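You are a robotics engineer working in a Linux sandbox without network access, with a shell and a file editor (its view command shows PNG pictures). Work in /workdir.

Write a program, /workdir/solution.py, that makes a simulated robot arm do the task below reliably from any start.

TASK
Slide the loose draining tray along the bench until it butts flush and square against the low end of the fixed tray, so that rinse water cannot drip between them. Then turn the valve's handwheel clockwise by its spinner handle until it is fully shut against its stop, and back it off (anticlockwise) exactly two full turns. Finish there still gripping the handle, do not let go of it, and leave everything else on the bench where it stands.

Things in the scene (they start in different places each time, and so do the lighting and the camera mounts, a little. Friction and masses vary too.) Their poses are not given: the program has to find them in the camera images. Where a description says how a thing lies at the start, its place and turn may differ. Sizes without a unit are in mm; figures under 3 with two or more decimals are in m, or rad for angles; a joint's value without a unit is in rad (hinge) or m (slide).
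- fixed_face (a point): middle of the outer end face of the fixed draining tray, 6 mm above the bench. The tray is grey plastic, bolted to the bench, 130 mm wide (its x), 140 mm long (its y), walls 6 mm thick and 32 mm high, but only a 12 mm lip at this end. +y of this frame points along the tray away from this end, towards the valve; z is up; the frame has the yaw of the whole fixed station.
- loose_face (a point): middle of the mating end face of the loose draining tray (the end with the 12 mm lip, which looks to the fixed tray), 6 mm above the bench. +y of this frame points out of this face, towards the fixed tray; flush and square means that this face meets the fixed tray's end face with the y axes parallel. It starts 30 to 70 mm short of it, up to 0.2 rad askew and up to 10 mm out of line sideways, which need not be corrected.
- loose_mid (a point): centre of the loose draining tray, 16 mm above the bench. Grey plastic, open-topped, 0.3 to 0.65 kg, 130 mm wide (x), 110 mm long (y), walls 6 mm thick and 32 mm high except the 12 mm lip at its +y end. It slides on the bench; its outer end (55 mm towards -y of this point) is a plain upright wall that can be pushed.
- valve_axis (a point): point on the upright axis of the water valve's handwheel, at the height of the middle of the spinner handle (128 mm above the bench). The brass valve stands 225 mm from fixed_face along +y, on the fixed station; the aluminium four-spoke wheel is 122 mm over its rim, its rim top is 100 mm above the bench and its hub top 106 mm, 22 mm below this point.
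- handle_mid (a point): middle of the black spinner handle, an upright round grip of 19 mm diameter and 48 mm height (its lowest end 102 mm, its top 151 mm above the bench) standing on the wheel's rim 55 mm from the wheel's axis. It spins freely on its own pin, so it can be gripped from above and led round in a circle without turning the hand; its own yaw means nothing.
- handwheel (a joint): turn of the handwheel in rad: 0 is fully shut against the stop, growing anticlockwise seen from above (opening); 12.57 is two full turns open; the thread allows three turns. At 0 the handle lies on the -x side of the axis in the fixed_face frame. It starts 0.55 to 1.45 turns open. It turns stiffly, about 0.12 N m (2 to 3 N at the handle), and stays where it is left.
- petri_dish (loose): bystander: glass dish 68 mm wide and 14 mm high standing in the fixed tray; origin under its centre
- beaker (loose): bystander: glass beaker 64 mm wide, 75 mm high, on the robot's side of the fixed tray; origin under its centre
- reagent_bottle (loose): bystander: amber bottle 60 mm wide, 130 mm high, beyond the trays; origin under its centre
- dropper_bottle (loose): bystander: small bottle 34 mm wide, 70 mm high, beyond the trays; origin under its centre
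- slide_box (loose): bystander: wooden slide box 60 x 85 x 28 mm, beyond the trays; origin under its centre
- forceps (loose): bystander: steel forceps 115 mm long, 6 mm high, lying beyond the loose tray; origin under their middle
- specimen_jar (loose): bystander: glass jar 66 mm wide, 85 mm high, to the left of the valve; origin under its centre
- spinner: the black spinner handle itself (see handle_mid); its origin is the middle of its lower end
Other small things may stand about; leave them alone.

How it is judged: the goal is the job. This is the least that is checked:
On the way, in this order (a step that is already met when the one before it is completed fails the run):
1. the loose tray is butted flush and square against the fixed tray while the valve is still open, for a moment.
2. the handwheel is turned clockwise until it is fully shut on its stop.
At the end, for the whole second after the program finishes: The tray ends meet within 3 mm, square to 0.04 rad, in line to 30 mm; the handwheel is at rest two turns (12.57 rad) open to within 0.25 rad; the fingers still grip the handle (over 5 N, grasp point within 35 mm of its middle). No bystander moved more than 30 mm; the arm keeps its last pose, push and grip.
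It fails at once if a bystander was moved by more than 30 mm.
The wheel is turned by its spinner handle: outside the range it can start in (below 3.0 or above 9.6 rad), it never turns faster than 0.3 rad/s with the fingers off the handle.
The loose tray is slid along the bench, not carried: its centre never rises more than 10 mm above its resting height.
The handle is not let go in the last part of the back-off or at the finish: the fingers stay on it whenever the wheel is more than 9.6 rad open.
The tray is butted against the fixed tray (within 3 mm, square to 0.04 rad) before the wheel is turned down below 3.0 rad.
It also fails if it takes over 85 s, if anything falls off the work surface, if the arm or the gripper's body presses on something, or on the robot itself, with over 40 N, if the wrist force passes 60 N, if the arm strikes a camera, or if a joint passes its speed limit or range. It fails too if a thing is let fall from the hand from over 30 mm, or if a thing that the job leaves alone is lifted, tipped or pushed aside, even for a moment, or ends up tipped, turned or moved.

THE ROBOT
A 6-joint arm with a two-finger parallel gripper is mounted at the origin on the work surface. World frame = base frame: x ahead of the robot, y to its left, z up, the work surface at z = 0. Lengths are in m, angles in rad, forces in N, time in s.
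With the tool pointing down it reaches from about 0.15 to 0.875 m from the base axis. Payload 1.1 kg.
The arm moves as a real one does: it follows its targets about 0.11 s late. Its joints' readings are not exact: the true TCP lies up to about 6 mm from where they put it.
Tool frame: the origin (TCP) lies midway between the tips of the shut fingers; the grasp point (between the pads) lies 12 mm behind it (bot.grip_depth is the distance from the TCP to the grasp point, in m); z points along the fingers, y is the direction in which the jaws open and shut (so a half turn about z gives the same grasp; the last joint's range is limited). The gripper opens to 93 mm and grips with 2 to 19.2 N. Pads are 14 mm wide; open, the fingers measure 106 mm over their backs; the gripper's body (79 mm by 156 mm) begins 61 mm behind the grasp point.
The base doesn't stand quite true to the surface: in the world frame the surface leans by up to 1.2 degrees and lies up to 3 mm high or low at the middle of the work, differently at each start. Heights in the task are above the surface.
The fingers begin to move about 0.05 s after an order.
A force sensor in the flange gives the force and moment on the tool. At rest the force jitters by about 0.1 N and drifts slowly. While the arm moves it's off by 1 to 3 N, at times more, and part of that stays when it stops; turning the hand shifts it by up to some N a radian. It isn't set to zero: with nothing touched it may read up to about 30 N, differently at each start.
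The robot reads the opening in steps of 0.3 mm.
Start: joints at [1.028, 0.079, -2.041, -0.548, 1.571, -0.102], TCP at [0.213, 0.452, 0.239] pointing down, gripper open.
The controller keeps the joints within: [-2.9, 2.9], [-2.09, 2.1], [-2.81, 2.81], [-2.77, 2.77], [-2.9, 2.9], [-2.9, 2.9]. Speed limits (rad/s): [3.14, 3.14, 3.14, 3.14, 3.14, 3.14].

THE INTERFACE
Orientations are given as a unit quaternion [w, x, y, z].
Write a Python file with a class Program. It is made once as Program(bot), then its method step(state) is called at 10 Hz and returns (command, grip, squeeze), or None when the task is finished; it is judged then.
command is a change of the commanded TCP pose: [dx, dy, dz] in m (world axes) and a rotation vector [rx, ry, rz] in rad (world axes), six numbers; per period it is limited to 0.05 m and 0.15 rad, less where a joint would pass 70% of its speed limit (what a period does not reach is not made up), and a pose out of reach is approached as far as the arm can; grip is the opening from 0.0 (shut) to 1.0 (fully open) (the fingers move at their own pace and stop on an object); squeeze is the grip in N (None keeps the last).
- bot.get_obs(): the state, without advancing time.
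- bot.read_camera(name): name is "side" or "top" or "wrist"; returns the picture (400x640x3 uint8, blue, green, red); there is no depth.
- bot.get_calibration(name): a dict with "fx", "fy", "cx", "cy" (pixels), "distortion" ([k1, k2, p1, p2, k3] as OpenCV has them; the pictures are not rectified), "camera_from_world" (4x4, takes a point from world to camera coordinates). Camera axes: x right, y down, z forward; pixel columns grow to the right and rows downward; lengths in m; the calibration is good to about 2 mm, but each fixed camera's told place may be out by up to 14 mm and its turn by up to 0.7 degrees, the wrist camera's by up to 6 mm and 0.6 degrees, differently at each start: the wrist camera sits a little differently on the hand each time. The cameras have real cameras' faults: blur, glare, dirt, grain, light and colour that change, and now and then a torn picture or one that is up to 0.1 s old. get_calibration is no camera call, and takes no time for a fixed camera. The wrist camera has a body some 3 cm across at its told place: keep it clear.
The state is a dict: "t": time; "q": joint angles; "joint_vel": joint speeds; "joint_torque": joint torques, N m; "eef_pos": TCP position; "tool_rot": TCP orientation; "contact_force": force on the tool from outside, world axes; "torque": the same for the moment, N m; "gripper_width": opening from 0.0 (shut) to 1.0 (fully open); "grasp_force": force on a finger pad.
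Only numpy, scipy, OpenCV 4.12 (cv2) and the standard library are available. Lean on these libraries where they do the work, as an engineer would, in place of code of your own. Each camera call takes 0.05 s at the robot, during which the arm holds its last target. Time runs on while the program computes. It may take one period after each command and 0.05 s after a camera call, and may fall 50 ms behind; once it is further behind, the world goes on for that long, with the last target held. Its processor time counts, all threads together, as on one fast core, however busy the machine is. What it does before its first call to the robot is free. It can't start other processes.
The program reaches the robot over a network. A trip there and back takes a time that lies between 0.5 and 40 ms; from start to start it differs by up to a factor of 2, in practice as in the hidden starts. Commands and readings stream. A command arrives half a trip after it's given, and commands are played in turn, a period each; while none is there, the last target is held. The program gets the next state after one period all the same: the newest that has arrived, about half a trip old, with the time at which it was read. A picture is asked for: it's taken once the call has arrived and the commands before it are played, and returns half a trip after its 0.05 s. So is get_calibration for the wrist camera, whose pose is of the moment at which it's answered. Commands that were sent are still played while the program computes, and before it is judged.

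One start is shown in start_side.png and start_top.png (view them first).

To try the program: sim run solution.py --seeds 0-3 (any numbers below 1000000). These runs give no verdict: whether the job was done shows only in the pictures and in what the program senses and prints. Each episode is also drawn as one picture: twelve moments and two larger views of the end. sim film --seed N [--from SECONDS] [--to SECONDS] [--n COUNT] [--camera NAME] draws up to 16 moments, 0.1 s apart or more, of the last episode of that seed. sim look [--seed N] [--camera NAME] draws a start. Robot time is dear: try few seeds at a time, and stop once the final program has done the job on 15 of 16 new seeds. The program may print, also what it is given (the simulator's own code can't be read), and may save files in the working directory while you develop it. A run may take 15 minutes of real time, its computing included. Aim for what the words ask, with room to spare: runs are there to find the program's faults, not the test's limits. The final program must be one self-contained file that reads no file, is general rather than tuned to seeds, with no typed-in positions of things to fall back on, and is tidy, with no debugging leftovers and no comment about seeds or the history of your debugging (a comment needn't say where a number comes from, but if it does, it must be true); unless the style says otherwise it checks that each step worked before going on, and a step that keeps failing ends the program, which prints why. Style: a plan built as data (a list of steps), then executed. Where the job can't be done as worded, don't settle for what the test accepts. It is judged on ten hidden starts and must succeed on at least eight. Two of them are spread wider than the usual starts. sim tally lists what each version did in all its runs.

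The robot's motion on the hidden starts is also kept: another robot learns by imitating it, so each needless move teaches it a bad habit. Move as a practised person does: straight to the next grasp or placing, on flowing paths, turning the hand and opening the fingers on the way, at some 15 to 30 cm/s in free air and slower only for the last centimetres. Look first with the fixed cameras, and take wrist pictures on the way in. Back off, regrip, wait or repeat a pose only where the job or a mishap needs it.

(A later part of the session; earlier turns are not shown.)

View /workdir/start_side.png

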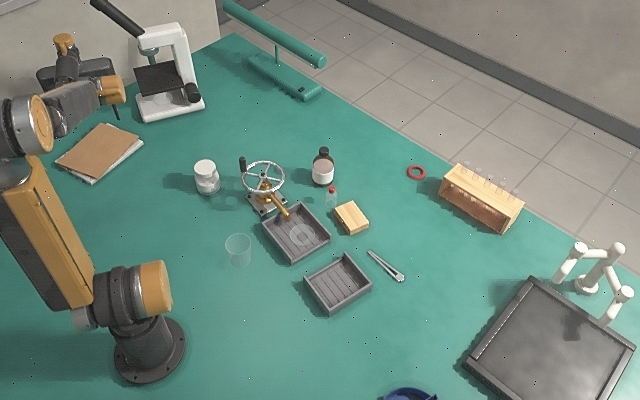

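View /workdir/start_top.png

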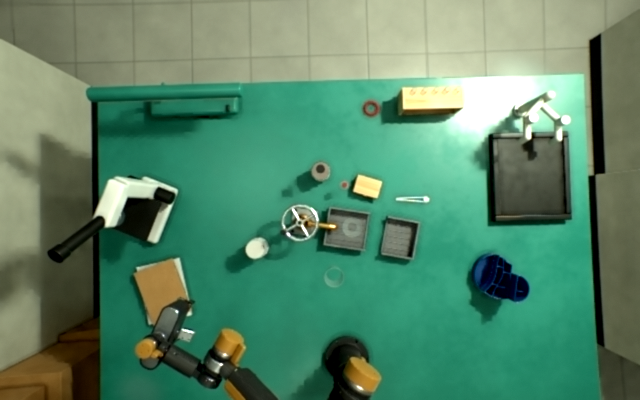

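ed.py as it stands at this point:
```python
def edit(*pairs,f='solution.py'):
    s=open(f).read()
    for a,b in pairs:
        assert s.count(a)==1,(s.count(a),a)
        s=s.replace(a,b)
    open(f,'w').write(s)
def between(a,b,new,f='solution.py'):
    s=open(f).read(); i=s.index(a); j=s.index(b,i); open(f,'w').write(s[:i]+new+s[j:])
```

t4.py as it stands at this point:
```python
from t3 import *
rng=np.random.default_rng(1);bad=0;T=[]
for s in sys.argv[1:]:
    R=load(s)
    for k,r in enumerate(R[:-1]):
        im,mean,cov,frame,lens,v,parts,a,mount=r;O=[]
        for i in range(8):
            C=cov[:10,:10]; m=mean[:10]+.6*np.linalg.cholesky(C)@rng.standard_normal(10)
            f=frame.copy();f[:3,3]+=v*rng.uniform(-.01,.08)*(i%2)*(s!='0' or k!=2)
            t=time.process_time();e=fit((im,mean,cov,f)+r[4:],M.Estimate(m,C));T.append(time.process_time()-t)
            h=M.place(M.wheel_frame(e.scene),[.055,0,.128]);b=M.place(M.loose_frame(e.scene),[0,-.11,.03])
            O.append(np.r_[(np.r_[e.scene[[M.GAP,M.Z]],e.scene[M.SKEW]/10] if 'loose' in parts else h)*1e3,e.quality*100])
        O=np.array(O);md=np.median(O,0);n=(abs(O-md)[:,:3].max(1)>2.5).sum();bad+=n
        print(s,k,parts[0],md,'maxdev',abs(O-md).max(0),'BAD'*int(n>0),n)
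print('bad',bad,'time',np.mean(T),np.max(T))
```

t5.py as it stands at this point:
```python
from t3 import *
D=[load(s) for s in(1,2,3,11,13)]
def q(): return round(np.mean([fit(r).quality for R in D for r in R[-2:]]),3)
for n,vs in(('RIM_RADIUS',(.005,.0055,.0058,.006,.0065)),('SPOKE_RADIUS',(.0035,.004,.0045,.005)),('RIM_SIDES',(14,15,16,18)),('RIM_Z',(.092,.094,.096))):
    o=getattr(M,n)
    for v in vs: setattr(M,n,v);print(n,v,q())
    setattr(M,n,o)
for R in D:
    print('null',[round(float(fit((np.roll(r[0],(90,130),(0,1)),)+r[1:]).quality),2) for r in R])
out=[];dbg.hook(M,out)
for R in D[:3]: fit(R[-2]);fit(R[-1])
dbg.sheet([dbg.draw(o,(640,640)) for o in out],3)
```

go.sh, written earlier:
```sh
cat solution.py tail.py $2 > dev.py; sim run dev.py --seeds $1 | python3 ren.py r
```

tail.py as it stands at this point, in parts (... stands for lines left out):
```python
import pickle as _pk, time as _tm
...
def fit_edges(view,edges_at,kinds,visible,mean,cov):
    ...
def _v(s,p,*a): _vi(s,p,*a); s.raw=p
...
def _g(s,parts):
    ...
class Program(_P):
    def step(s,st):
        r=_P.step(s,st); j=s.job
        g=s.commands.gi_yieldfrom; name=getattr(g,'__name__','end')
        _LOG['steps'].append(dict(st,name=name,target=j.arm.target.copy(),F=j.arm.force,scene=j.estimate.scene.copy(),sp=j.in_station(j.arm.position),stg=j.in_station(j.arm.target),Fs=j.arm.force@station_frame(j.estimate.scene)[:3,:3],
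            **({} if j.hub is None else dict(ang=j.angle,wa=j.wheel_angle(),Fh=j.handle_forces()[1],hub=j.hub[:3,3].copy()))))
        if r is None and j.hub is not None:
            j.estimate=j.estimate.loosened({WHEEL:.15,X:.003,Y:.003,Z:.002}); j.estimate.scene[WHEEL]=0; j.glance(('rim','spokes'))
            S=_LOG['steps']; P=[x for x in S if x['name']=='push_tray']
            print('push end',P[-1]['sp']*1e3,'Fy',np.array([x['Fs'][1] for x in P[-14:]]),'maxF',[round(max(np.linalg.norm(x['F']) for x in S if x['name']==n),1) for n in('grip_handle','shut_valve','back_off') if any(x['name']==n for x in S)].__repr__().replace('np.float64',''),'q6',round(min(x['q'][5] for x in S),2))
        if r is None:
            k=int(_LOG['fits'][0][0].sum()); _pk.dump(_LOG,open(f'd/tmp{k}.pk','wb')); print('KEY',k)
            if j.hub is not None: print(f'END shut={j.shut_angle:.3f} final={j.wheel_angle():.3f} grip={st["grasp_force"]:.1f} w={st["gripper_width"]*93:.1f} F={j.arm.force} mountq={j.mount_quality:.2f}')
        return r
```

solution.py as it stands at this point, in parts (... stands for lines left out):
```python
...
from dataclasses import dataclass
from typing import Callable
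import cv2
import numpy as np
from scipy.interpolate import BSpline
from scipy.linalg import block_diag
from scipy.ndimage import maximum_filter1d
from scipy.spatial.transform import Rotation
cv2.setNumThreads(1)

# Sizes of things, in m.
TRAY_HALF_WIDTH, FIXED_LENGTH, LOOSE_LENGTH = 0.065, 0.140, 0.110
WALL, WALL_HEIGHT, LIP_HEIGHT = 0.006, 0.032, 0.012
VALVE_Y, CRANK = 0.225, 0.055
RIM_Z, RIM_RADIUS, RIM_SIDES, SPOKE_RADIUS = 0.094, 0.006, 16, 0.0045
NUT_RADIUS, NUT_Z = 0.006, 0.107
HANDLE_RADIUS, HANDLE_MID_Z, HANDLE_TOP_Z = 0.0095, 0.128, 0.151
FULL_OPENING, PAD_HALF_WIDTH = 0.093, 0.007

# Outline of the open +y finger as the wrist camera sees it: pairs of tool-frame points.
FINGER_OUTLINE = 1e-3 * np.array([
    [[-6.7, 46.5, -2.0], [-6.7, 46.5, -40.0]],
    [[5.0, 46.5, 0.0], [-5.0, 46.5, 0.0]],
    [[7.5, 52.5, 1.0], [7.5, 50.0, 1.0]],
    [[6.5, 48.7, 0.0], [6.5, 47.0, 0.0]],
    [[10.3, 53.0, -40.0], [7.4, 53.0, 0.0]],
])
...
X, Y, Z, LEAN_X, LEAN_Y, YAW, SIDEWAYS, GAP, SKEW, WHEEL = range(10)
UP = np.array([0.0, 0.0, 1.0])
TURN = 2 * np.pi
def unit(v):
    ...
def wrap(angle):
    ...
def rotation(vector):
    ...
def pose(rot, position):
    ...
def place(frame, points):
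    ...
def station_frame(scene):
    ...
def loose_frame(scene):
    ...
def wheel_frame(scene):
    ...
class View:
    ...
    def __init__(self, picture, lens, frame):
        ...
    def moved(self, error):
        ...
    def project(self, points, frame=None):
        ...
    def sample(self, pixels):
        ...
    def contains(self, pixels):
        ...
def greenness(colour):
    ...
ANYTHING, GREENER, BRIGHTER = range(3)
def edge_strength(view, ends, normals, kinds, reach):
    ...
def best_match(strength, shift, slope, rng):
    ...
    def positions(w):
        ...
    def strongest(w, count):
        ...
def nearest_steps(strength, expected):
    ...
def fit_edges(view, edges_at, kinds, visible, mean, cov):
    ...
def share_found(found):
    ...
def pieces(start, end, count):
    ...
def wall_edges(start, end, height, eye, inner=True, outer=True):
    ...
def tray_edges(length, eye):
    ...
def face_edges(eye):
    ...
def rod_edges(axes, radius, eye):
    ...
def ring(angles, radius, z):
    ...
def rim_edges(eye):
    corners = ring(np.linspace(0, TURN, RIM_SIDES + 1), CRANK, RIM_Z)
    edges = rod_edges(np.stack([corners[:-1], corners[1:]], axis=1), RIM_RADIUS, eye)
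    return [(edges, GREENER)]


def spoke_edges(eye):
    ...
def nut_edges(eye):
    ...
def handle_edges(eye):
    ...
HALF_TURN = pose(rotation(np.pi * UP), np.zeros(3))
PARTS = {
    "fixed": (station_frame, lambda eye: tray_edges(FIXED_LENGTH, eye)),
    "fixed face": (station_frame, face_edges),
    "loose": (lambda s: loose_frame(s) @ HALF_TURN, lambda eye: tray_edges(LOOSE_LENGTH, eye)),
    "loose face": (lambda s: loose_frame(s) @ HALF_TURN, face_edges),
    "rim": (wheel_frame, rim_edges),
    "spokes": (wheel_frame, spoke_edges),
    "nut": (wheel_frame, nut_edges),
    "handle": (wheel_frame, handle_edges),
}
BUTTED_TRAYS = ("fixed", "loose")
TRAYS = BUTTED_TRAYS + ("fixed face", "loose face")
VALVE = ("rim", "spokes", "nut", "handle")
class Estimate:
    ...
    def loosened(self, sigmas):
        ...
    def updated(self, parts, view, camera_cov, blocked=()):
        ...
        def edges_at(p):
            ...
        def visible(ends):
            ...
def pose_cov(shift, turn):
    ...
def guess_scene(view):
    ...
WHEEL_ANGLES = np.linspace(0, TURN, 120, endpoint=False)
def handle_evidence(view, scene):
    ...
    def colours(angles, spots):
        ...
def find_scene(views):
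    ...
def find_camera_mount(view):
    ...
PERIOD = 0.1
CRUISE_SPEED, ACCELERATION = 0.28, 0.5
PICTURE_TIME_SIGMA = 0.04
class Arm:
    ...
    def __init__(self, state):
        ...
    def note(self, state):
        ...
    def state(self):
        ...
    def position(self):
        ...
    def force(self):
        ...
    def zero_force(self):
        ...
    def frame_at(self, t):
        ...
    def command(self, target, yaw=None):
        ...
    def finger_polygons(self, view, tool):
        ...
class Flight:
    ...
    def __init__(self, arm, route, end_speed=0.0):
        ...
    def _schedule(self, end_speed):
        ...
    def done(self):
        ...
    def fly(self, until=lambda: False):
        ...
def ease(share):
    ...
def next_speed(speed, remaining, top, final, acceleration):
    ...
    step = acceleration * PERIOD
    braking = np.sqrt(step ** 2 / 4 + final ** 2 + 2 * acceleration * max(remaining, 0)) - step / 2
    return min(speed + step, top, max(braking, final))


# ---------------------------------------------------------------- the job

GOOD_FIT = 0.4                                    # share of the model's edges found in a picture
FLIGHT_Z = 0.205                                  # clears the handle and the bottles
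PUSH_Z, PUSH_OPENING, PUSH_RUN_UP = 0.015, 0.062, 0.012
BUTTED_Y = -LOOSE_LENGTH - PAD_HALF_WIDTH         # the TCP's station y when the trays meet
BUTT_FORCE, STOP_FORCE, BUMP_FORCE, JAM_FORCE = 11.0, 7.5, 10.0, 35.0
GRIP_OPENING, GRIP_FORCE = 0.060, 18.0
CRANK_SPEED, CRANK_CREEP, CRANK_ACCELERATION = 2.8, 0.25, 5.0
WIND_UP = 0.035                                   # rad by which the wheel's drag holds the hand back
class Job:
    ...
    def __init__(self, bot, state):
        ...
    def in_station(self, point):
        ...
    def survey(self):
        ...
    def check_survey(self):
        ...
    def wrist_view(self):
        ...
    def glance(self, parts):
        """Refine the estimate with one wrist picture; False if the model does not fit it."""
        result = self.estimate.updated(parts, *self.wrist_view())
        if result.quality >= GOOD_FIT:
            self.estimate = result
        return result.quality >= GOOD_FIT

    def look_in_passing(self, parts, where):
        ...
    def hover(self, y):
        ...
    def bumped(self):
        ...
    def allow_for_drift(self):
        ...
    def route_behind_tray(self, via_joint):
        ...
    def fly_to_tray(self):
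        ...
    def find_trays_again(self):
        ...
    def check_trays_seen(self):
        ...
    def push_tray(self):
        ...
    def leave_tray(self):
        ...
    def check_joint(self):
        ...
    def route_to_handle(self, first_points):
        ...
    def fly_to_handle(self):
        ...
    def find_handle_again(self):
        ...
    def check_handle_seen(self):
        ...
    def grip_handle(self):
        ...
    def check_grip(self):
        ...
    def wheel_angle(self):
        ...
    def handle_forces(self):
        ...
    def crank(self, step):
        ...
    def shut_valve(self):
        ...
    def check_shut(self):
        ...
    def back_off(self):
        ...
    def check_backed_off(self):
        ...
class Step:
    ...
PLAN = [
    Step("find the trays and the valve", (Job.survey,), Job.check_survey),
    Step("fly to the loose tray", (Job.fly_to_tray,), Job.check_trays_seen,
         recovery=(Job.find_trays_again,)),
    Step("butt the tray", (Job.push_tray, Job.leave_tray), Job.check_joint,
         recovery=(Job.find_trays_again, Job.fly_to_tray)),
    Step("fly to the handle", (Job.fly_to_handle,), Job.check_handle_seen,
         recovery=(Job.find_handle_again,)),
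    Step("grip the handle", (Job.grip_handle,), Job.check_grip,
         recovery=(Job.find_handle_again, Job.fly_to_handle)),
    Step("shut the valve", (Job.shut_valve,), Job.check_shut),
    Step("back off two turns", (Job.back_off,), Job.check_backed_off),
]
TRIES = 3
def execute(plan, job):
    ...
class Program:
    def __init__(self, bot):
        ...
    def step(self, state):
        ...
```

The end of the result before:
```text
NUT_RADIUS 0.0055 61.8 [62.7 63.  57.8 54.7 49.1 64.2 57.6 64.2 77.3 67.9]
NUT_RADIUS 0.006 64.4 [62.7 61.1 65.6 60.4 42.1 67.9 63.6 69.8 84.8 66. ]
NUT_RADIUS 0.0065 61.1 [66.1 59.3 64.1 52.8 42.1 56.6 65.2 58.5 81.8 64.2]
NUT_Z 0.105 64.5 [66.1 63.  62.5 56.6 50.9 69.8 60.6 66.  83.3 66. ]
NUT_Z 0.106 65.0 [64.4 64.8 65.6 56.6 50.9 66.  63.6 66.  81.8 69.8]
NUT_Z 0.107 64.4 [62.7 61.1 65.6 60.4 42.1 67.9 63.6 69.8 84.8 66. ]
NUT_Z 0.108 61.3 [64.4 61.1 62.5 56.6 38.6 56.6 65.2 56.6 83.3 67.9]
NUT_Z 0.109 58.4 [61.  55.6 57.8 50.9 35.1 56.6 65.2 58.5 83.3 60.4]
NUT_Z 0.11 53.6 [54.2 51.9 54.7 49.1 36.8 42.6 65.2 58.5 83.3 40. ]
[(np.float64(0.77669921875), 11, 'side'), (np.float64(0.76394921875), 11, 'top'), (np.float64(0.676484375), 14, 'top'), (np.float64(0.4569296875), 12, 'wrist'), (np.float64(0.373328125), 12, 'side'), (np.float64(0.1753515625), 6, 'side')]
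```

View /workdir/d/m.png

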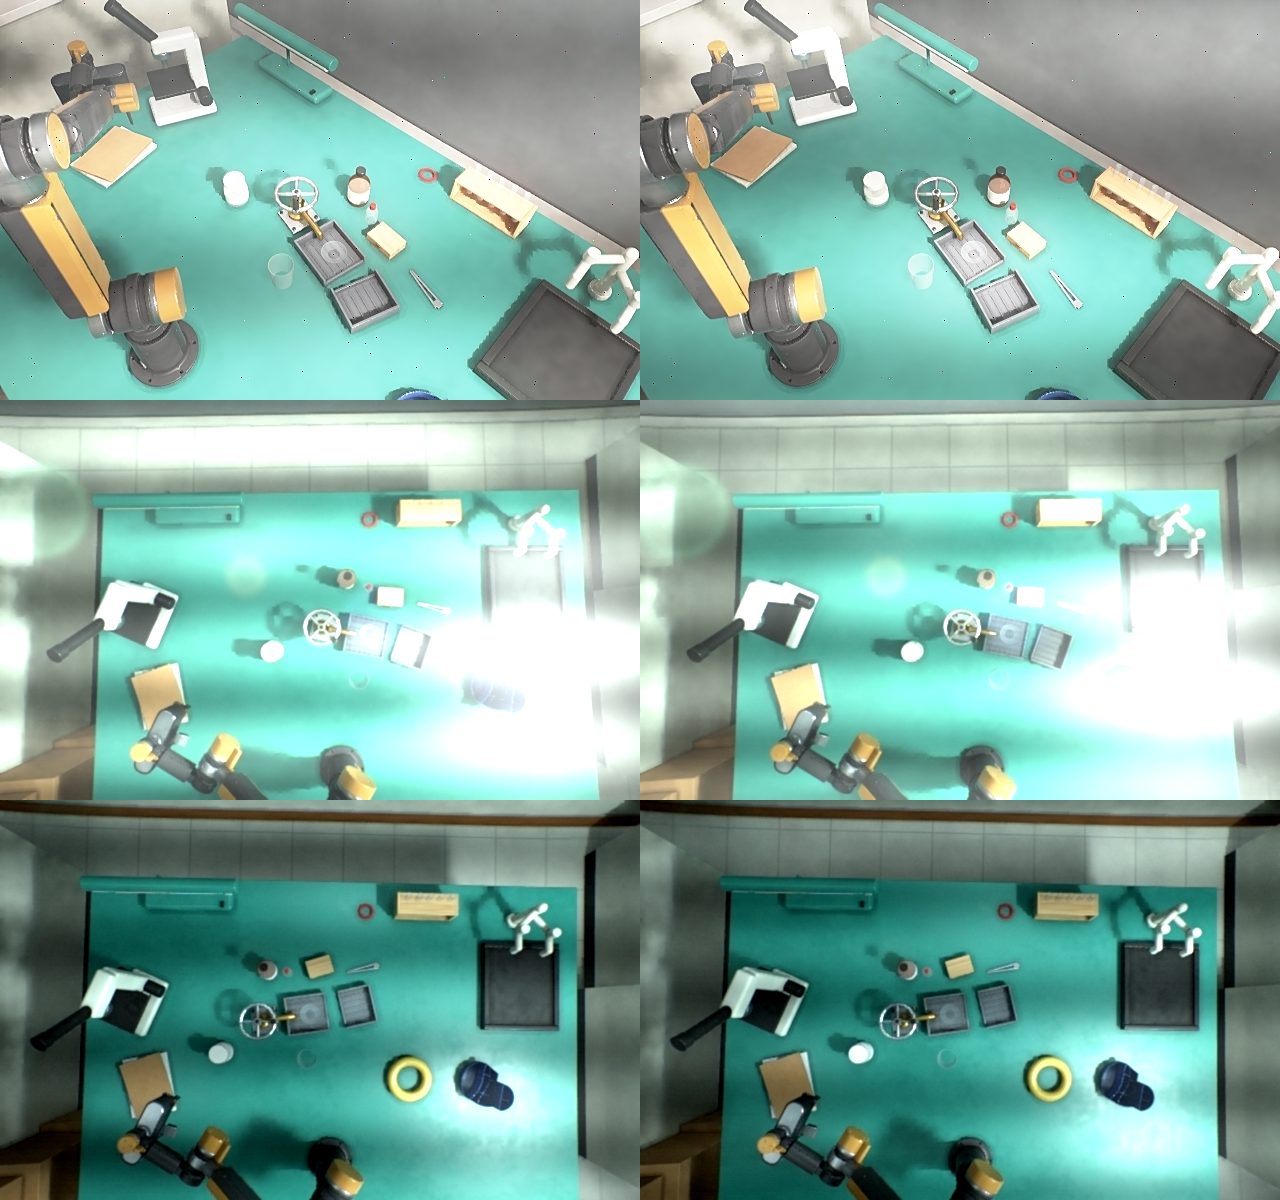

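```bash
cd /workdir; python3 - <<'E'
from ed import *
edit(("0.006, 0.107","0.006, 0.106"),
("""    edges = rod_edges(np.stack([corners[:-1], corners[1:]], axis=1), RIM_RADIUS, eye)
    return [(edges, GREENER)]""","""    outer, inner = np.split(rod_edges(np.stack([corners[:-1], corners[1:]], axis=1), RIM_RADIUS, eye), 2)
    return [(outer, GREENER), (inner, ANYTHING)]"""),
("GOOD_FIT = 0.4                                    #","USABLE_FIT, GOOD_FIT = 0.35, 0.55                 #"),
("""        if result.quality >= GOOD_FIT:
            self.estimate = result
        return result.quality >= GOOD_FIT""","""        if result.quality >= USABLE_FIT:
            self.estimate = result
        return result.quality >= USABLE_FIT"""))
E
sed -i "s/j.glance(('rim','spokes'))/j.glance(('rim','spokes','nut'))/" tail.py
python3 t4.py 1 2 3 11 13 | grep -E "rim|bad"; python3 t5.py | grep null
cat > inj.py <<'E'
_fs=find_scene
def find_scene(v):
    e=_fs(v); e.scene[WHEEL]+=np.pi/2; return e
def _short(job):
    global BUTTED_Y
    n=getattr(job,'n',0); job.n=n+1
    if n==0: BUTTED_Y-=.025
    yield from job.push_tray()
    if n==0: BUTTED_Y+=.025
def _less(job):
    if not getattr(job,'m',0) and job.angle>7: job.angle-=TURN
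    job.m=1
    yield from job.shut_valve()
_short.__name__='push_tray';_less.__name__='shut_valve'
object.__setattr__(PLAN[2],'actions',(_short,Job.leave_tray)); object.__setattr__(PLAN[5],'actions',(_less,))
E
sh go.sh 6 inj.py; sh go.sh 8-9
```

```text
1 3 rim [446.2 284.3 124.2  69.4] maxdev [1.4 2.  1.1 3.4]  0
1 4 rim [446.8 286.2 124.5  72.9] maxdev [0.5 1.9 2.1 3.4]  0
2 3 rim [477.  254.7 122.4  59.6] maxdev [0.8 2.5 1.9 6.1]  0
2 4 rim [478.  253.4 123.9  65.6] maxdev [0.4 2.2 1.1 1.6]  0
3 3 rim [402.3 281.5 118.7  59.6] maxdev [1.3 2.8 1.2 1.9] BAD 1
3 4 rim [403.3 280.7 119.1  53.5] maxdev [0.3 2.1 1.4 2.6]  0
11 6 rim [432.9  28.4 119.5  61.4] maxdev [1.4 1.1 1.2 3. ]  0
11 7 rim [434.1  25.5 119.8  56.8] maxdev [0.4 1.  1.4 3.8]  0
13 3 rim [627.5 152.1 122.7  69.9] maxdev [0.4 2.2 1.7 1. ]  0
13 4 rim [627.1 152.  121.9  73.5] maxdev [0.6 1.3 1.2 3.8]  0
bad 2 time 0.0666517506517857 0.12722387999999984
null [0.15, 0.12, 0.19, 0.19, 0.11, 0.21]
null [0.12, 0.08, 0.15, 0.1, 0.03, 0.15]
null [0.11, 0.07, 0.16, 0.09, 0.03, 0.18]
null [0.17, 0.06, 0.13, 0.11, 0.11, 0.15, 0.06, 0.12, 0.16]
null [0.16, 0.07, 0.17, 0.12, 0.08, 0.15]
seed 6: ran (33.08 s)
  peaks (forces smoothed over 0.04 s; joint_speed as a share of its limit): {'wrist_N': 16.25, 'joint_speed': 0.3}
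  printed:
    t=2.8 fixed [  4.   7. 202.] q=0.84 [ 503.8 -101.8   -2.1    2.4    6.9  -55.8   13.2   44.2  -59.9 4241.2] cam [ 0.6 -1.7 -0. ] dt=0.006
    t=3.9 fixed [   7. -178.  116.] q=1.00 [ 504.6 -104.1   -2.2    2.5    8.7  -56.1   13.4   44.2  -62.2 4241.2] cam [-0.  -0.3 -2.1] dt=0.014
    t=8.2 fixed [ 19.  55. 211.] q=0.93 [ 504.4 -103.8   -1.9    3.    10.8  -55.1   11.7    4.6    6.  4241.2] cam [0.5 5.1 0.3] dt=0.019
    butt the tray, try 1: gap 4.6 mm, skew 0.006 rad, 12 mm out of line
    t=9.2 fixed [  0.   2. 236.] q=0.86 [ 504.1 -103.9   -2.3    3.6   13.5  -55.4   11.8    4.7    4.8 4241.2] cam [0.  0.1 0.4] dt=-0.002
    t=10.5 fixed [  13. -140.  112.] q=1.00 [ 504.4 -103.9   -2.2    3.5   14.3  -55.4   11.8    4.7    3.1 4241.2] cam [-0.1 -0.2 -2.5] dt=0.015
    t=13.6 fixed [ 18.  53. 211.] q=0.91 [ 504.3 -103.9   -2.2    4.    15.5  -55.1   11.6    0.8    2.1 4241.2] cam [0.5 4.9 0.5] dt=0.018
    t=14.2 rim [ 22. 190. 213.] q=0.48 [ 504.4 -104.3   -2.8    3.2   16.5  -54.4   11.6    0.8    1.3 4216.3] cam [0.6 7.1 0.1] dt=0.026
    t=14.8 rim [ 26. 273. 188.] q=0.59 [ 505.4 -105.2   -2.5    3.4   16.9  -54.3   11.6    0.8    1.1 4221.5] cam [ 0.   1.8 -1.7] dt=0.021
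    grip the handle, try 1: the fingers do not hold the handle (opening 0.6 mm)
    t=18.8 rim [  1. 176. 235.] q=0.70 [ 504.8 -105.    -2.3    3.3   18.3  -54.1   11.6    0.8    0.6 2658. ] cam [ 0.  -0.  -0.1] dt=0.000
    t=18.9 rim [  0. 176. 235.] q=0.71 [ 504.6 -105.3   -1.8    2.3   20.4  -54.1   11.6    0.8    0.3 2656.8] cam [ 0.   0.  -0.2] dt=-0.001
    t=19.7 rim [ 50. 200. 181.] q=0.64 [ 504.5 -105.8   -1.7    2.2   21.   -53.9   11.6    0.8    0.  2656.1] cam [ 0.3  0.2 -1.5] dt=0.012
    shut the valve, try 1: the wheel's stop was not felt
    Done: trays butted, valve shut and backed off two turns, handle held.
    t=31.7 rim [-54. 224. 121.] q=0.64 [ 505.6 -105.4   -2.1    2.    20.9  -53.9   11.6    0.8    0.1   24.2] cam [-0.1 -0.   0.1] dt=0.026
    push end [  12.2 -116.9   16.3] Fy [-0.8  1.8 -1.   0.   0.8  0.3  0.6  0.1 -0.4 -2.3 -1.3 -1.1 -5.7 -8.3] maxF [(1.9), (15.2), (17.1)] q6 -2.12
    END shut=-0.014 final=12.569 grip=18.1 w=18.7 F=[-2.8  2.4  3.6] mountq=0.91
seed 6 drawn, picture: /workdir/pics/film_26_6.png
1 run
seed 8: ran (18.62 s)
  peaks (forces smoothed over 0.04 s; joint_speed as a share of its limit): {'wrist_N': 17.73, 'joint_speed': 0.36}
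  printed:
    t=2.0 fixed [ -6.  12. 206.] q=0.82 [ 427.2  104.1   -4.    -4.6    2.3  125.1   10.1   54.   -46.3 6021.4] cam [ 2.6 -7.3 -0.6] dt=0.028
    t=3.2 fixed [   7. -194.  113.] q=1.00 [ 426.1  108.1   -3.5   -4.6    3.   124.1   10.2   54.   -47.9 6021.4] cam [-0.  -0.3 -1.6] dt=0.011
    t=6.9 fixed [-17.  48. 210.] q=0.88 [ 426.   108.    -3.8   -4.8    3.6  124.8    9.2    1.     1.3 6021.4] cam [-1.4  4.9  0.6] dt=0.019
    t=7.5 rim [-43. 181. 211.] q=0.55 [ 425.9  107.1   -4.7  -11.     7.5  125.6    9.2    0.9   -0.3 6052.8] cam [-2.1  6.7 -0.1] dt=0.026
    t=8.0 rim [-54. 237. 188.] q=0.63 [ 426.9  106.5   -4.2  -11.1    9.   126.1    9.2    0.9   -1.1 6055.3] cam [-0.8  2.3 -2.5] dt=0.029
    Done: trays butted, valve shut and backed off two turns, handle held.
    t=17.2 rim [-55. 227. 119.] q=0.55 [427.2 106.   -3.  -10.8   9.7 126.3   9.2   0.9  -1.5 -38.4] cam [-0.   0.  -0.2] dt=-0.006
    push end [  10.4 -117.    15.4] Fy [ -0.6  -0.5   0.2  -0.3  -1.7  -2.4  -0.9  -1.8  -0.5  -1.3  -1.2  -0.8  -6.9 -10.8] maxF [(1.7), (18.1), (18.0)] q6 -1.99
    END shut=-0.010 final=12.561 grip=18.0 w=18.4 F=[-1.5  2.1  1.8] mountq=0.88
seed 9: ran (18.62 s)
  peaks (forces smoothed over 0.04 s; joint_speed as a share of its limit): {'wrist_N': 21.1, 'joint_speed': 0.34}
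  printed:
    t=2.7 fixed [  5.  21. 204.] q=0.87 [ 510.2  -86.4   -3.9    1.3    7.1  122.2   -5.3   33.8  169.6 4188.8] cam [-0.4  1.2  0.2] dt=-0.004
    t=3.8 fixed [  12. -167.  116.] q=1.00 [ 512.9  -92.4   -4.     1.8    8.1  121.9   -5.2   33.8  168.3 4188.8] cam [ 0.1 -0.5 -3.8] dt=0.025
    t=7.3 fixed [  9.  50. 211.] q=0.91 [ 512.5  -92.5   -4.1    1.4   10.6  121.5   -3.     0.7    0.9 4188.8] cam [0.2 3.6 0.5] dt=0.013
    t=7.9 rim [ 18. 187. 212.] q=0.59 [ 512.2  -92.7   -4.6   -0.    20.6  119.1   -2.8    0.8    1.  4208.4] cam [-0.2  5.1  0.1] dt=0.018
    t=8.5 rim [ 27. 272. 189.] q=0.53 [ 512.4  -93.8   -4.7   -0.3   21.2  119.2   -2.8    0.8    0.7 4212.1] cam [-0.   0.7 -0.4] dt=0.006
    Done: trays butted, valve shut and backed off two turns, handle held.
    t=17.2 rim [-55. 223. 122.] q=0.75 [512.8 -93.6  -5.5  -1.1  22.6 119.7  -2.8   0.8  -0.   38.4] cam [-0.  -0.   0.2] dt=0.002
    push end [  -5.  -117.6   16.2] Fy [ -0.4  -0.6   0.2   0.   -0.6  -1.8  -2.5  -1.2  -0.7  -1.4  -0.9  -1.5  -7.4 -10. ] maxF [(2.4), (15.1), (20.7)] q6 -2.22
    END shut=-0.000 final=12.591 grip=18.1 w=18.7 F=[-4.4  1.1 -0.7] mountq=0.97
seed 8 drawn, picture: /workdir/pics/film_28_8.png
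seed 9 drawn, picture: /workdir/pics/film_28_9.png
2 run
```

View /workdir/pics/film_28_9.png

```bash
cd /workdir; sed -n '1,48p;/^# -* finding things/,$p' solution.py; awk 'length>110' solution.py; python3 -m pyflakes solution.py
```

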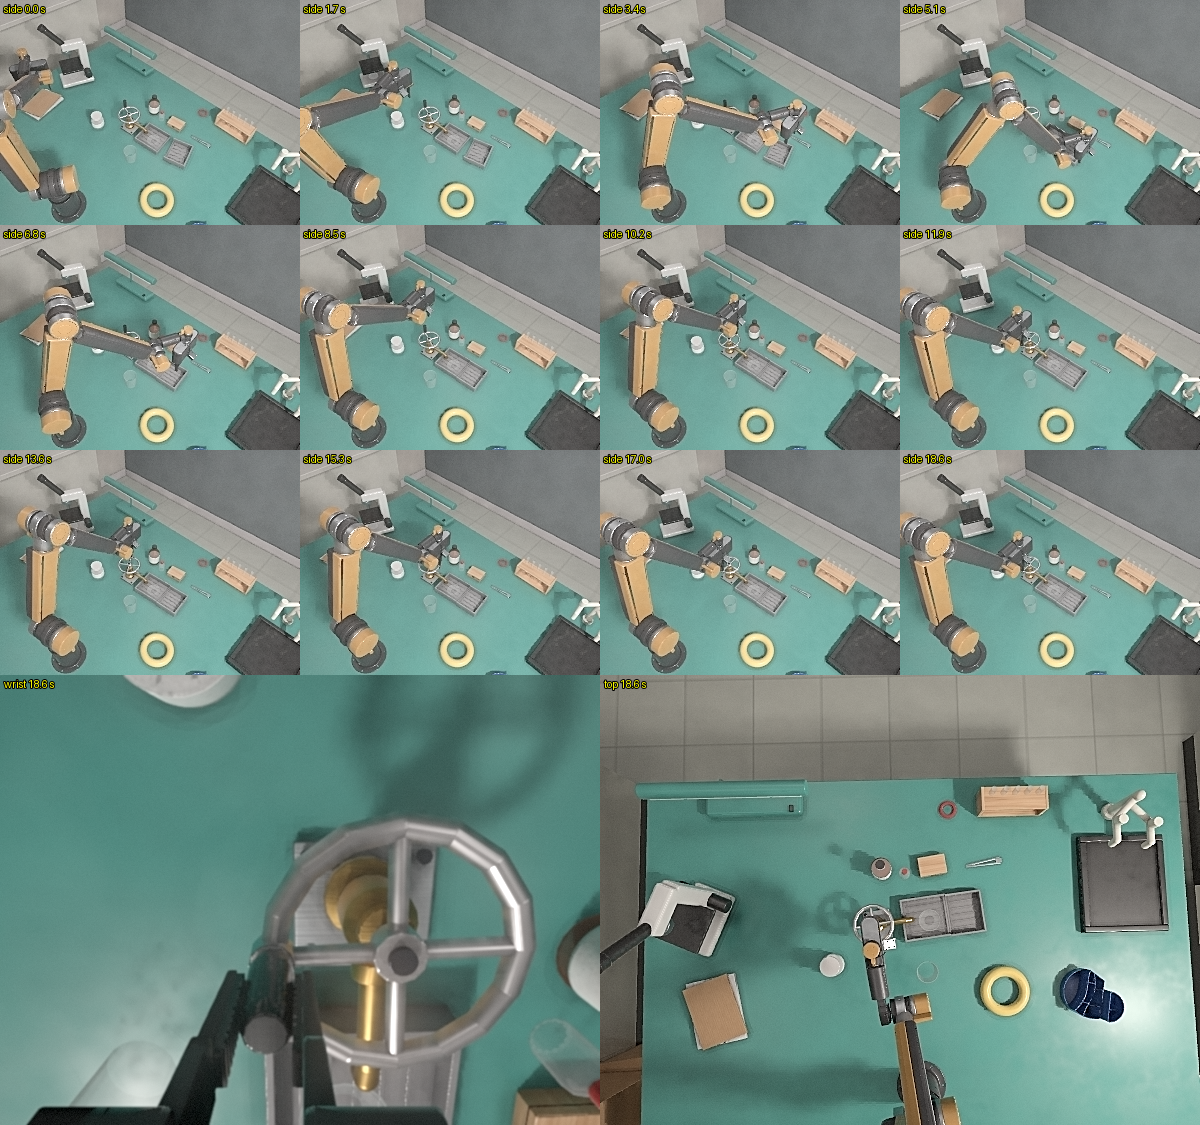

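```text
"""Butt the loose tray against the fixed one, shut the valve, then back it off two turns.

The scene is located by fitting an edge model to the pictures: first the fixed cameras',
then wrist pictures taken in passing. Both contacts (tray on tray, wheel on its stop) are
felt with the force sensor. The job itself is the list PLAN at the end of the file.
"""
from dataclasses import dataclass
from typing import Callable

import cv2
import numpy as np
from scipy.interpolate import BSpline
from scipy.linalg import block_diag
from scipy.ndimage import maximum_filter1d
from scipy.spatial.transform import Rotation

cv2.setNumThreads(1)

# Sizes of things, in m.
TRAY_HALF_WIDTH, FIXED_LENGTH, LOOSE_LENGTH = 0.065, 0.140, 0.110
WALL, WALL_HEIGHT, LIP_HEIGHT = 0.006, 0.032, 0.012
VALVE_Y, CRANK = 0.225, 0.055
RIM_Z, RIM_RADIUS, RIM_SIDES, SPOKE_RADIUS = 0.094, 0.006, 16, 0.0045
NUT_RADIUS, NUT_Z = 0.006, 0.106
HANDLE_RADIUS, HANDLE_MID_Z, HANDLE_TOP_Z = 0.0095, 0.128, 0.151
FULL_OPENING, PAD_HALF_WIDTH = 0.093, 0.007

# Outline of the open +y finger as the wrist camera sees it: pairs of tool-frame points.
FINGER_OUTLINE = 1e-3 * np.array([
    [[-6.7, 46.5, -2.0], [-6.7, 46.5, -40.0]],
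    [[5.0, 46.5, 0.0], [-5.0, 46.5, 0.0]],
    [[7.5, 52.5, 1.0], [7.5, 50.0, 1.0]],
    [[6.5, 48.7, 0.0], [6.5, 47.0, 0.0]],
    [[10.3, 53.0, -40.0], [7.4, 53.0, 0.0]],
])

# The scene vector: pose of the fixed_face frame, the loose face in that frame, and the
# wheel's angle from shut (modulo one turn).
X, Y, Z, LEAN_X, LEAN_Y, YAW, SIDEWAYS, GAP, SKEW, WHEEL = range(10)

UP = np.array([0.0, 0.0, 1.0])
TURN = 2 * np.pi


# ---------------------------------------------------------------- geometry

def unit(v):
    return v / np.maximum(np.linalg.norm(v, axis=-1, keepdims=True), 1e-12)
# ---------------------------------------------------------------- finding things

def guess_scene(view):
    """A rough estimate from the grey-on-green pattern of the trays and the valve's foot."""
    cell, origin = 0.006, np.array([0.0, -0.6])
    grid = origin + cell * np.stack(np.mgrid[:170, :215], axis=-1)
    green = greenness(view.sample(view.project(np.insert(grid, 2, WALL_HEIGHT / 2, axis=-1))))
    grey = np.clip(1 - green / max(np.percentile(green, 65), 0.03), 0, 1).astype(np.float32)
    half = np.array([32, 48])
    offsets = cell * (np.stack(np.mgrid[:2 * half[0] + 1, :2 * half[1] + 1], axis=-1) - half)
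    matches = []
    for yaw in np.arange(-0.72, 0.73, 0.08):
        x, y = np.moveaxis(offsets @ rotation(yaw * UP)[:2, :2], -1, 0)
        trays = (y > 0) & (y < FIXED_LENGTH) | (y < -0.05) & (y > -0.05 - LOOSE_LENGTH)
        solid = trays & (abs(x) < TRAY_HALF_WIDTH) | (np.hypot(x, y - VALVE_Y) < 0.045)
        around = (abs(x) < 0.105) & (y > -0.21) & (y < 0.2) & ~solid
        pattern = (solid / solid.sum() - around / around.sum()).astype(np.float32)
        _, score, _, corner = cv2.minMaxLoc(cv2.matchTemplate(grey, pattern, cv2.TM_CCORR))
        matches.append((score, *(origin + cell * (half + corner[::-1])), yaw))
    _, x, y, yaw = max(matches)
    sigmas = np.array([0.008, 0.010, 0.005, 0.012, 0.012, 0.07, 0.008, 0.015, 0.13, 0.01])
    return Estimate(np.array([x, y, 0, 0, 0, yaw, 0, 0.05, 0, 0]), np.diag(sigmas ** 2))


WHEEL_ANGLES = np.linspace(0, TURN, 120, endpoint=False)


def handle_evidence(view, scene):
    """For each of WHEEL_ANGLES: how black the handle's place is and how bright the spokes' are."""
    def colours(angles, spots):
        points = np.stack([ring(angles - scene[WHEEL], r, z) for r, z in spots], axis=1)
        return view.sample(view.project(place(wheel_frame(scene), points)))

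    spokes = colours(WHEEL_ANGLES, [(r, RIM_Z) for r in np.linspace(0.02, 0.042, 5)])
    level = np.median(spokes.max(axis=-1)) + 10
    bright = np.tile(spokes.min(axis=-1).mean(axis=1).reshape(4, -1).mean(axis=0), 4)
    column = [(CRANK, z) for z in np.linspace(0.112, 0.145, 6)]
    handle = np.hstack([colours(WHEEL_ANGLES + d, column) for d in (-0.06, 0, 0.06)])
    return (0.5 * bright - handle.max(axis=-1).mean(axis=1)) / level


def find_scene(views):
    """Estimate the scene from the fixed cameras, trusting the clearer view if they disagree."""
    outline = TRAYS + ("rim",)
    fits = [(guess_scene(v).updated(outline, v, pose_cov(1e-4, 1e-4)), v) for v in views]
    fits.sort(key=lambda fit: -fit[0].quality)
    best = fits[0][0]
    fits = fits[:1] + [(e, v) for e, v in fits[1:]
                       if e.quality > 0.4 and np.linalg.norm((e.scene - best.scene)[:2]) < 0.05]
    evidence = sum(handle_evidence(view, e.scene) for e, view in fits)
    scene = np.mean([e.scene for e, _ in fits], axis=0)
    scene[[Z, LEAN_X, LEAN_Y]] = 0
    scene[WHEEL] = WHEEL_ANGLES[np.argmax(evidence)]
    sigmas = np.array([0.010, 0.010, 0.005, 0.012, 0.012, 0.02, 0.003, 0.004, 0.03, 0.1])
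    return Estimate(scene, np.diag(sigmas ** 2), best.quality)


def find_camera_mount(view):
    """Correct the wrist camera's pose in the tool frame from where it sees the open fingers."""
    right = np.vstack([pieces(a, b, 1 + int(np.linalg.norm(b - a) / 0.007)) for a, b in FINGER_OUTLINE])
    edges = np.vstack([right, right[:, ::-1] * [1, -1, 1]])
    error, _, found = fit_edges(view, lambda e: view.project(edges, view.moved(e)),
                                np.full(len(edges), BRIGHTER), lambda ends: view.contains(ends).all(axis=1),
                                np.zeros(6), pose_cov(0.003, 0.004))
    return view.moved(error), share_found(found)


# ---------------------------------------------------------------- the arm

PERIOD = 0.1
CRUISE_SPEED, ACCELERATION = 0.28, 0.5
PICTURE_TIME_SIGMA = 0.04


class Arm:
    """Keeps the commanded pose and a record of the readings. The hand always points down;
    its yaw is zero with the jaws opening along world x and the camera on the +y side."""

    def __init__(self, state):
        self.record = [state]
        self.target = np.array(state["eef_pos"], float)
        tool_x = self.frame_at(state["t"])[:3, 0]
        self.yaw = np.arctan2(-tool_x[0], tool_x[1])
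        self.opening, self.squeeze = FULL_OPENING, None
        self.force_zero = np.zeros(3)

    def note(self, state):
        if state["t"] > self.state["t"]:
            self.record = self.record[-9:] + [state]

    @property
    def state(self):
        return self.record[-1]

    @property
    def position(self):
        return np.asarray(self.state["eef_pos"])

    @property
    def force(self):
        return self.state["contact_force"] - self.force_zero

    def zero_force(self):
        self.force_zero = np.mean([s["contact_force"] for s in self.record[-3:]], axis=0)

    def frame_at(self, t):
        """The tool's pose at a recent time."""
        times = [s["t"] for s in self.record]
        weights = [np.interp(t, times, row) for row in np.eye(len(times))]
        turns = Rotation.from_quat([np.roll(s["tool_rot"], -1) for s in self.record])
        return pose(turns.mean(weights).as_matrix(), np.dot(weights, [s["eef_pos"] for s in self.record]))

    def command(self, target, yaw=None):
        yaw = self.yaw if yaw is None else yaw
        change = np.r_[target - self.target, 0, 0, yaw - self.yaw]
        self.target, self.yaw = np.array(target), yaw
        return change, self.opening / FULL_OPENING, self.squeeze

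    def finger_polygons(self, view, tool):
        """Where the fingers hide the scene in a wrist picture."""
        inner = self.state["gripper_width"] * FULL_OPENING / 2
        corners = np.array([[x * half_x, y, z] for x in (-1, 1)
                            for half_x, thick, z in ((0.010, 0.009, 0.003), (0.018, 0.020, -0.075))
                            for y in (inner - 0.003, inner + thick)])
        return [cv2.convexHull(view.project(place(tool, corners * [1, side, 1])).astype(np.float32))
                for side in (-1, 1)]


class Flight:
    """A smooth move along a spline. route() gives its control points and the final yaw, and is
    asked again every period, so that the path bends to what the pictures show on the way."""

    def __init__(self, arm, route, end_speed=0.0):
        self.arm, self.route, self.start_yaw = arm, route, arm.yaw
        points, self.end_yaw = route()
        self.points = np.vstack([arm.target, points])
        count = len(self.points)
        self.basis = BSpline(np.r_[0, 0, np.linspace(0, 1, count - 1), 1, 1], np.eye(count), 2)
        self.schedule = self._schedule(end_speed)
        self.ticks = 0

    def _schedule(self, end_speed):
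        """The spline's parameter at each period, within the speed and acceleration limits."""
        u = np.linspace(0, 1, 300)
        path, d1, d2 = (self.basis(u, order) @ self.points for order in range(3))
        lengths = np.linalg.norm(np.diff(path, axis=0), axis=1)
        s = np.r_[0, np.cumsum(lengths)]
        radius = np.linalg.norm(d1, axis=1) ** 3 / (np.linalg.norm(np.cross(d1, d2), axis=1) + 1e-12)
        limit = np.clip(ACCELERATION * radius, 0.03 ** 2, CRUISE_SPEED ** 2)
        limit[[0, -1]] = 0, end_speed ** 2
        speed = np.sqrt((limit + 2 * ACCELERATION * abs(s - s[:, None])).min(axis=1))
        t = np.r_[0, np.cumsum(2 * lengths / (speed[1:] + speed[:-1] + 1e-9))]
        return np.interp(np.linspace(0, t[-1], int(t[-1] / PERIOD) + 2)[1:], t, u)

    @property
    def done(self):
        return self.ticks == len(self.schedule)

    def fly(self, until=lambda: False):
        """Go on along the path; the hand finishes turning by half time."""
        while not (self.done or until()):
            points, yaw = self.route()
            self.points[1:] += 0.6 * (points - self.points[1:])
            self.end_yaw += 0.6 * (yaw - self.end_yaw)
            target = self.basis(self.schedule[self.ticks]) @ self.points
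            self.ticks += 1
            turned = ease(2 * self.ticks / len(self.schedule))
            yield self.arm.command(target, self.start_yaw + turned * (self.end_yaw - self.start_yaw))


def ease(share):
    return 0.5 - 0.5 * np.cos(np.pi * np.clip(share, 0, 1))


def next_speed(speed, remaining, top, final, acceleration):
    """Speed for the next period: rising to top, and down to final when nothing remains."""
    step = acceleration * PERIOD
    braking = np.sqrt(step ** 2 / 4 + final ** 2 + 2 * acceleration * max(remaining, 0)) - step / 2
    return min(speed + step, top, max(braking, final))


# ---------------------------------------------------------------- the job

USABLE_FIT, GOOD_FIT = 0.35, 0.55                 # share of the model's edges found in a picture
FLIGHT_Z = 0.205                                  # clears the handle and the bottles
PUSH_Z, PUSH_OPENING, PUSH_RUN_UP = 0.015, 0.062, 0.012
BUTTED_Y = -LOOSE_LENGTH - PAD_HALF_WIDTH         # the TCP's station y when the trays meet
BUTT_FORCE, STOP_FORCE, BUMP_FORCE, JAM_FORCE = 11.0, 7.5, 10.0, 35.0
GRIP_OPENING, GRIP_FORCE = 0.060, 18.0
CRANK_SPEED, CRANK_CREEP, CRANK_ACCELERATION = 2.8, 0.25, 5.0
WIND_UP = 0.035                                   # rad by which the wheel's drag holds the hand back


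class Job:
    """The actions (generators of commands) and checks (returning a complaint or None) of PLAN."""

    def __init__(self, bot, state):
        self.bot, self.arm = bot, Arm(state)
        self.estimate = self.wrist_lens = self.mount = self.flight = None
        self.mount_quality = 0.0
        self.seen = self.felt = False
        self.hub = None        # frame of the circle that the TCP follows; x points to "shut"
        self.angle = 0.0       # commanded angle on that circle, whole turns included
        self.shut_angle = 0.0

    def in_station(self, point):
        return place(np.linalg.inv(station_frame(self.estimate.scene)), point)

    # Looking

    def survey(self):
        views = []
        for name in ("side", "top"):
            lens = self.bot.get_calibration(name)
            views.append(View(self.bot.read_camera(name), lens, np.linalg.inv(lens["camera_from_world"])))
        self.wrist_lens = self.bot.get_calibration("wrist")
        told = np.linalg.inv(self.wrist_lens["camera_from_world"] @ self.arm.frame_at(self.arm.state["t"]))
        self.mount, self.mount_quality = find_camera_mount(
            View(self.bot.read_camera("wrist"), self.wrist_lens, told))
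        self.estimate = find_scene(views)
        yield from ()

    def check_survey(self):
        if self.estimate.quality < GOOD_FIT:
            return "the fixed cameras do not show the trays and the valve"
        if self.mount_quality < GOOD_FIT:
            return "the wrist camera does not show the fingers"

    def wrist_view(self):
        """A wrist picture, the covariance of its pose, and the polygons hidden by the fingers."""
        self.arm.note(self.bot.get_obs())
        moment = self.arm.state["t"]
        picture = self.bot.read_camera("wrist")
        self.arm.note(self.bot.get_obs())
        before, tool, after = (self.arm.frame_at(moment + k * PICTURE_TIME_SIGMA) for k in (-0.5, 0, 0.5))
        # The picture's age is uncertain, and with it the camera's pose along its path.
        drift = np.r_[((after - before) @ self.mount)[:3, 3],
                      Rotation.from_matrix(after[:3, :3] @ before[:3, :3].T).as_rotvec()]
        view = View(picture, self.wrist_lens, tool @ self.mount)
        return view, pose_cov(0.001, 0.002) + np.outer(drift, drift), self.arm.finger_polygons(view, tool)

    def glance(self, parts):
        """Refine the estimate with one wrist picture; False if the model does not fit it."""
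        result = self.estimate.updated(parts, *self.wrist_view())
        if result.quality >= USABLE_FIT:
            self.estimate = result
        return result.quality >= USABLE_FIT

    def look_in_passing(self, parts, where):
        """Fly on until where(x, y, z) holds in the station frame, and look; retake bad pictures."""
        yield from self.flight.fly(until=lambda: where(*self.in_station(self.arm.position)))
        for _ in range(3):
            if self.glance(parts):
                return True
            ticks = self.flight.ticks
            yield from self.flight.fly(until=lambda: self.flight.ticks > ticks)
        return False

    def hover(self, y):
        """Open the hand and rise to a viewpoint over the station's centre line."""
        self.arm.opening = FULL_OPENING
        here, scene = self.in_station(self.arm.target), self.estimate.scene
        points = place(station_frame(scene), [[*here[:2], FLIGHT_Z + 0.03], [0, y, FLIGHT_Z + 0.03]])
        yield from Flight(self.arm, lambda: (points, scene[YAW])).fly()

    def bumped(self):
        return np.linalg.norm(self.arm.force) > BUMP_FORCE

    def allow_for_drift(self):
        """The joint readings' error changes from place to place, so older views count for less."""
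        self.estimate = self.estimate.loosened({X: 0.002, Y: 0.002, Z: 0.001})

    # The tray

    def route_behind_tray(self, via_joint):
        scene = self.estimate.scene
        x, y, _ = self.in_station(place(loose_frame(scene), [0, -LOOSE_LENGTH, 0]))
        y -= PAD_HALF_WIDTH + abs(np.tan(scene[SKEW])) * (PUSH_OPENING / 2 + WALL)
        points = [[0, 0.10, FLIGHT_Z]] * via_joint + [
            [x, y - PUSH_RUN_UP - 0.005, FLIGHT_Z - 0.02],
            [x, y - PUSH_RUN_UP - 0.005, 0.06],
            [x, y - PUSH_RUN_UP - 0.003, PUSH_Z],
            [x, y - 0.003, PUSH_Z]]
        return place(station_frame(scene), points), scene[YAW]

    def fly_to_tray(self):
        from_afar = bool(self.in_station(self.arm.position)[1] > 0.15)
        self.flight = Flight(self.arm, lambda: self.route_behind_tray(from_afar), end_speed=0.05)
        self.seen = yield from self.look_in_passing(TRAYS, lambda x, y, z: y < 0.04)
        self.arm.opening = PUSH_OPENING
        self.arm.zero_force()
        self.allow_for_drift()
        self.seen |= yield from self.look_in_passing(TRAYS, lambda x, y, z: z < 0.14)

    def find_trays_again(self):
        yield from self.hover(0.0)
        self.estimate = self.estimate.loosened({X: 0.005, Y: 0.005, GAP: 0.01, SKEW: 0.05})

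    def check_trays_seen(self):
        if not self.seen:
            return "the wrist camera does not show the trays"

    def push_tray(self):
        """Push with both fingers, steering the tray's tail into line, until it butts."""
        self.felt = False
        yield from self.flight.fly(until=self.bumped)
        if not self.flight.done:
            return
        self.arm.zero_force()
        station = station_frame(self.estimate.scene)
        start_x, start_y, _ = self.in_station(self.arm.target)
        y, speed, give = start_y, 0.04, 0.0
        while y < BUTTED_Y + 0.02:
            side_force, force, _ = self.arm.force @ station[:3, :3]
            remaining = BUTTED_Y - 0.003 - y
            if -force > (BUTT_FORCE if remaining < 0 else JAM_FORCE):
                self.felt = abs(self.in_station(self.arm.position)[1] - BUTTED_Y) < 0.01
                break
            if -force > BUTT_FORCE / 2:
                give += 1e-4 * side_force      # lets the tray pivot square instead of wedging
                remaining = 0
            speed = next_speed(speed, remaining, 0.10, 0.015, 0.3)
            y += speed * PERIOD
            x = np.interp(y, [start_y, BUTTED_Y], [start_x, self.estimate.scene[SIDEWAYS]])
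            yield self.arm.command(place(station, [x + give, y, PUSH_Z]))
        gap = max(BUTTED_Y - self.in_station(self.arm.position)[1], 0)
        self.estimate = self.estimate.loosened({SIDEWAYS: 0.005, GAP: 0.002, SKEW: 0.03})
        self.estimate.scene[[GAP, SKEW]] = gap, 0

    def leave_tray(self):
        """Draw clear of the wall before rising, and inspect the joint on the way to the handle."""
        x, y, z = self.in_station(self.arm.position)
        away = [[x, y - 0.016, z], [x, y - 0.016, z + 0.03], [x, y + 0.02, FLIGHT_Z]]
        self.flight = Flight(self.arm, lambda: self.route_to_handle(away))
        yield from self.flight.fly(until=lambda: self.in_station(self.arm.position)[2] > 0.06)
        self.arm.opening = FULL_OPENING
        self.seen = yield from self.look_in_passing(BUTTED_TRAYS, lambda x, y, z: y > 0.015)

    def check_joint(self):
        sideways, gap, skew = self.estimate.scene[[SIDEWAYS, GAP, SKEW]]
        if not (self.seen or self.felt):
            return "the trays were neither felt nor seen to meet"
        if self.seen and (gap > 0.0025 or abs(skew) > 0.025 or abs(sideways) > 0.027):
            return f"gap {gap * 1e3:.1f} mm, skew {skew:.3f} rad, {sideways * 1e3:.0f} mm out of line"

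    # The valve

    def route_to_handle(self, first_points):
        scene = self.estimate.scene
        x, y, _ = self.in_station(place(wheel_frame(scene), [CRANK, 0, 0]))
        points = first_points + [[x, y, FLIGHT_Z + 0.01], [x, y, HANDLE_TOP_Z],
                                 [x, y, HANDLE_MID_Z + 0.003 - self.bot.grip_depth]]
        return place(station_frame(scene), points), scene[YAW]

    def fly_to_handle(self):
        self.allow_for_drift()
        self.seen = yield from self.look_in_passing(VALVE + ("fixed",), lambda x, y, z: y > VALVE_Y - 0.08)
        self.arm.opening = GRIP_OPENING
        self.arm.zero_force()
        self.allow_for_drift()
        self.seen |= yield from self.look_in_passing(VALVE, lambda x, y, z: z < FLIGHT_Z - 0.01)

    def find_handle_again(self):
        """After a miss: open, rise to where the whole wheel is in view, and look for the handle."""
        yield from self.hover(VALVE_Y - 0.05)
        view, _, _ = self.wrist_view()
        self.estimate = self.estimate.loosened({X: 0.005, Y: 0.005, WHEEL: 0.1})
        self.estimate.scene[WHEEL] = WHEEL_ANGLES[np.argmax(handle_evidence(view, self.estimate.scene))]
        self.glance(VALVE)
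        self.flight = Flight(self.arm, lambda: self.route_to_handle([]))

    def check_handle_seen(self):
        if not self.seen:
            return "the wrist camera does not show the handwheel"

    def grip_handle(self):
        yield from self.flight.fly(until=self.bumped)
        if not self.flight.done:
            return
        self.arm.opening, self.arm.squeeze = 0.0, GRIP_FORCE
        for _ in range(20):
            if self.arm.state["gripper_width"] * FULL_OPENING > 2 * HANDLE_RADIUS + 0.01:
                self.arm.zero_force()
            if self.arm.state["grasp_force"] > 0.6 * GRIP_FORCE:
                break
            yield self.arm.command(self.arm.target)
        # The wheel starts about half a turn to a turn and a half open; in doubt, assume less.
        self.angle = 2.92 + (self.estimate.scene[WHEEL] - 2.92) % TURN
        axes = (station_frame(self.estimate.scene) @ HALF_TURN)[:3, :3]
        self.hub = pose(axes, self.arm.target - axes @ ring(self.angle, CRANK, 0))

    def check_grip(self):
        width = self.arm.state["gripper_width"] * FULL_OPENING
        if self.arm.state["grasp_force"] < 6 or abs(width - 2 * HANDLE_RADIUS) > 0.004:
            return f"the fingers do not hold the handle (opening {width * 1e3:.1f} mm)"

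    def wheel_angle(self):
        x, y, _ = place(np.linalg.inv(self.hub), self.arm.position)
        return self.angle + wrap(np.arctan2(y, x) - self.angle)

    def handle_forces(self):
        """The handle's own axes (outward, anticlockwise, up) and the force on the hand along them."""
        axes = self.hub[:3, :3] @ rotation(self.wheel_angle() * UP)
        return axes, self.arm.force @ axes

    def crank(self, step):
        """Lead the handle on by step rad, shifting the circle to relieve any binding."""
        axes, force = self.handle_forces()
        binding = (force - np.clip(force, -1.5, 1.5)) * [1, 0, 0.5]
        self.hub[:3, 3] += axes @ np.clip(4e-5 * binding, -0.0006, 0.0006)
        self.angle += step
        return self.arm.command(place(self.hub, ring(self.angle, CRANK, 0)))

    def shut_valve(self):
        """Turn clockwise, creeping where the stop is expected, until it is felt."""
        speed, wheel, self.felt = 0.0, np.inf, False
        while self.angle > -0.3:
            force = self.handle_forces()[1]
            stalled = wheel - self.wheel_angle() < 0.5 * CRANK_CREEP * PERIOD
            wheel = self.wheel_angle()
            if stalled and force[1] > STOP_FORCE and wheel < 0.15:
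                self.felt, self.shut_angle = True, wheel
                return
            if np.linalg.norm(force) > JAM_FORCE or self.check_grip():
                return
            speed = next_speed(speed, self.angle - 0.05, CRANK_SPEED, CRANK_CREEP, CRANK_ACCELERATION)
            yield self.crank(-speed * PERIOD)
        self.angle += TURN      # no stop here, so the wheel is a turn further open

    def check_shut(self):
        if not self.felt:
            return self.check_grip() or "the wheel's stop was not felt"

    def back_off(self):
        goal, speed = self.shut_angle + 2 * TURN + WIND_UP, 0.0
        self.angle = self.wheel_angle()      # takes the load off the stop at once
        while goal - self.angle > 1e-3:
            if np.linalg.norm(self.arm.force) > JAM_FORCE or self.check_grip():
                break
            speed = next_speed(speed, goal - self.angle, CRANK_SPEED, 0.0, CRANK_ACCELERATION)
            yield self.crank(min(speed * PERIOD, goal - self.angle))
        for _ in range(3):
            yield self.crank(0.0)

    def check_backed_off(self):
        turns = (self.wheel_angle() - self.shut_angle) / TURN
        if abs(turns - 2) > 0.02:
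            return self.check_grip() or f"the wheel stuck {turns:.2f} turns open"
        return self.check_grip()


# ---------------------------------------------------------------- the plan

@dataclass(frozen=True)
class Step:
    name: str
    actions: tuple
    check: Callable
    recovery: tuple = ()       # actions that lead up to another try


PLAN = [
    Step("find the trays and the valve", (Job.survey,), Job.check_survey),
    Step("fly to the loose tray", (Job.fly_to_tray,), Job.check_trays_seen,
         recovery=(Job.find_trays_again,)),
    Step("butt the tray", (Job.push_tray, Job.leave_tray), Job.check_joint,
         recovery=(Job.find_trays_again, Job.fly_to_tray)),
    Step("fly to the handle", (Job.fly_to_handle,), Job.check_handle_seen,
         recovery=(Job.find_handle_again,)),
    Step("grip the handle", (Job.grip_handle,), Job.check_grip,
         recovery=(Job.find_handle_again, Job.fly_to_handle)),
    Step("shut the valve", (Job.shut_valve,), Job.check_shut),
    Step("back off two turns", (Job.back_off,), Job.check_backed_off),
]
TRIES = 3


def execute(plan, job):
    """Yield the plan's commands; end early, saying why, if a step keeps failing its check."""
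    for step in plan:
        for attempt in range(TRIES):
            for action in (step.recovery if attempt else ()) + step.actions:
                yield from action(job)
            complaint = step.check(job)
            if not complaint:
                break
            print(f"{step.name}, try {attempt + 1}: {complaint}")
        else:
            print(f"Stopped: could not {step.name}: {complaint}.")
            return
    print("Done: trays butted, valve shut and backed off two turns, handle held.")


class Program:
    def __init__(self, bot):
        self.job = Job(bot, bot.get_obs())
        self.commands = execute(PLAN, self.job)

    def step(self, state):
        self.job.arm.note(state)
        return next(self.commands, None)
```

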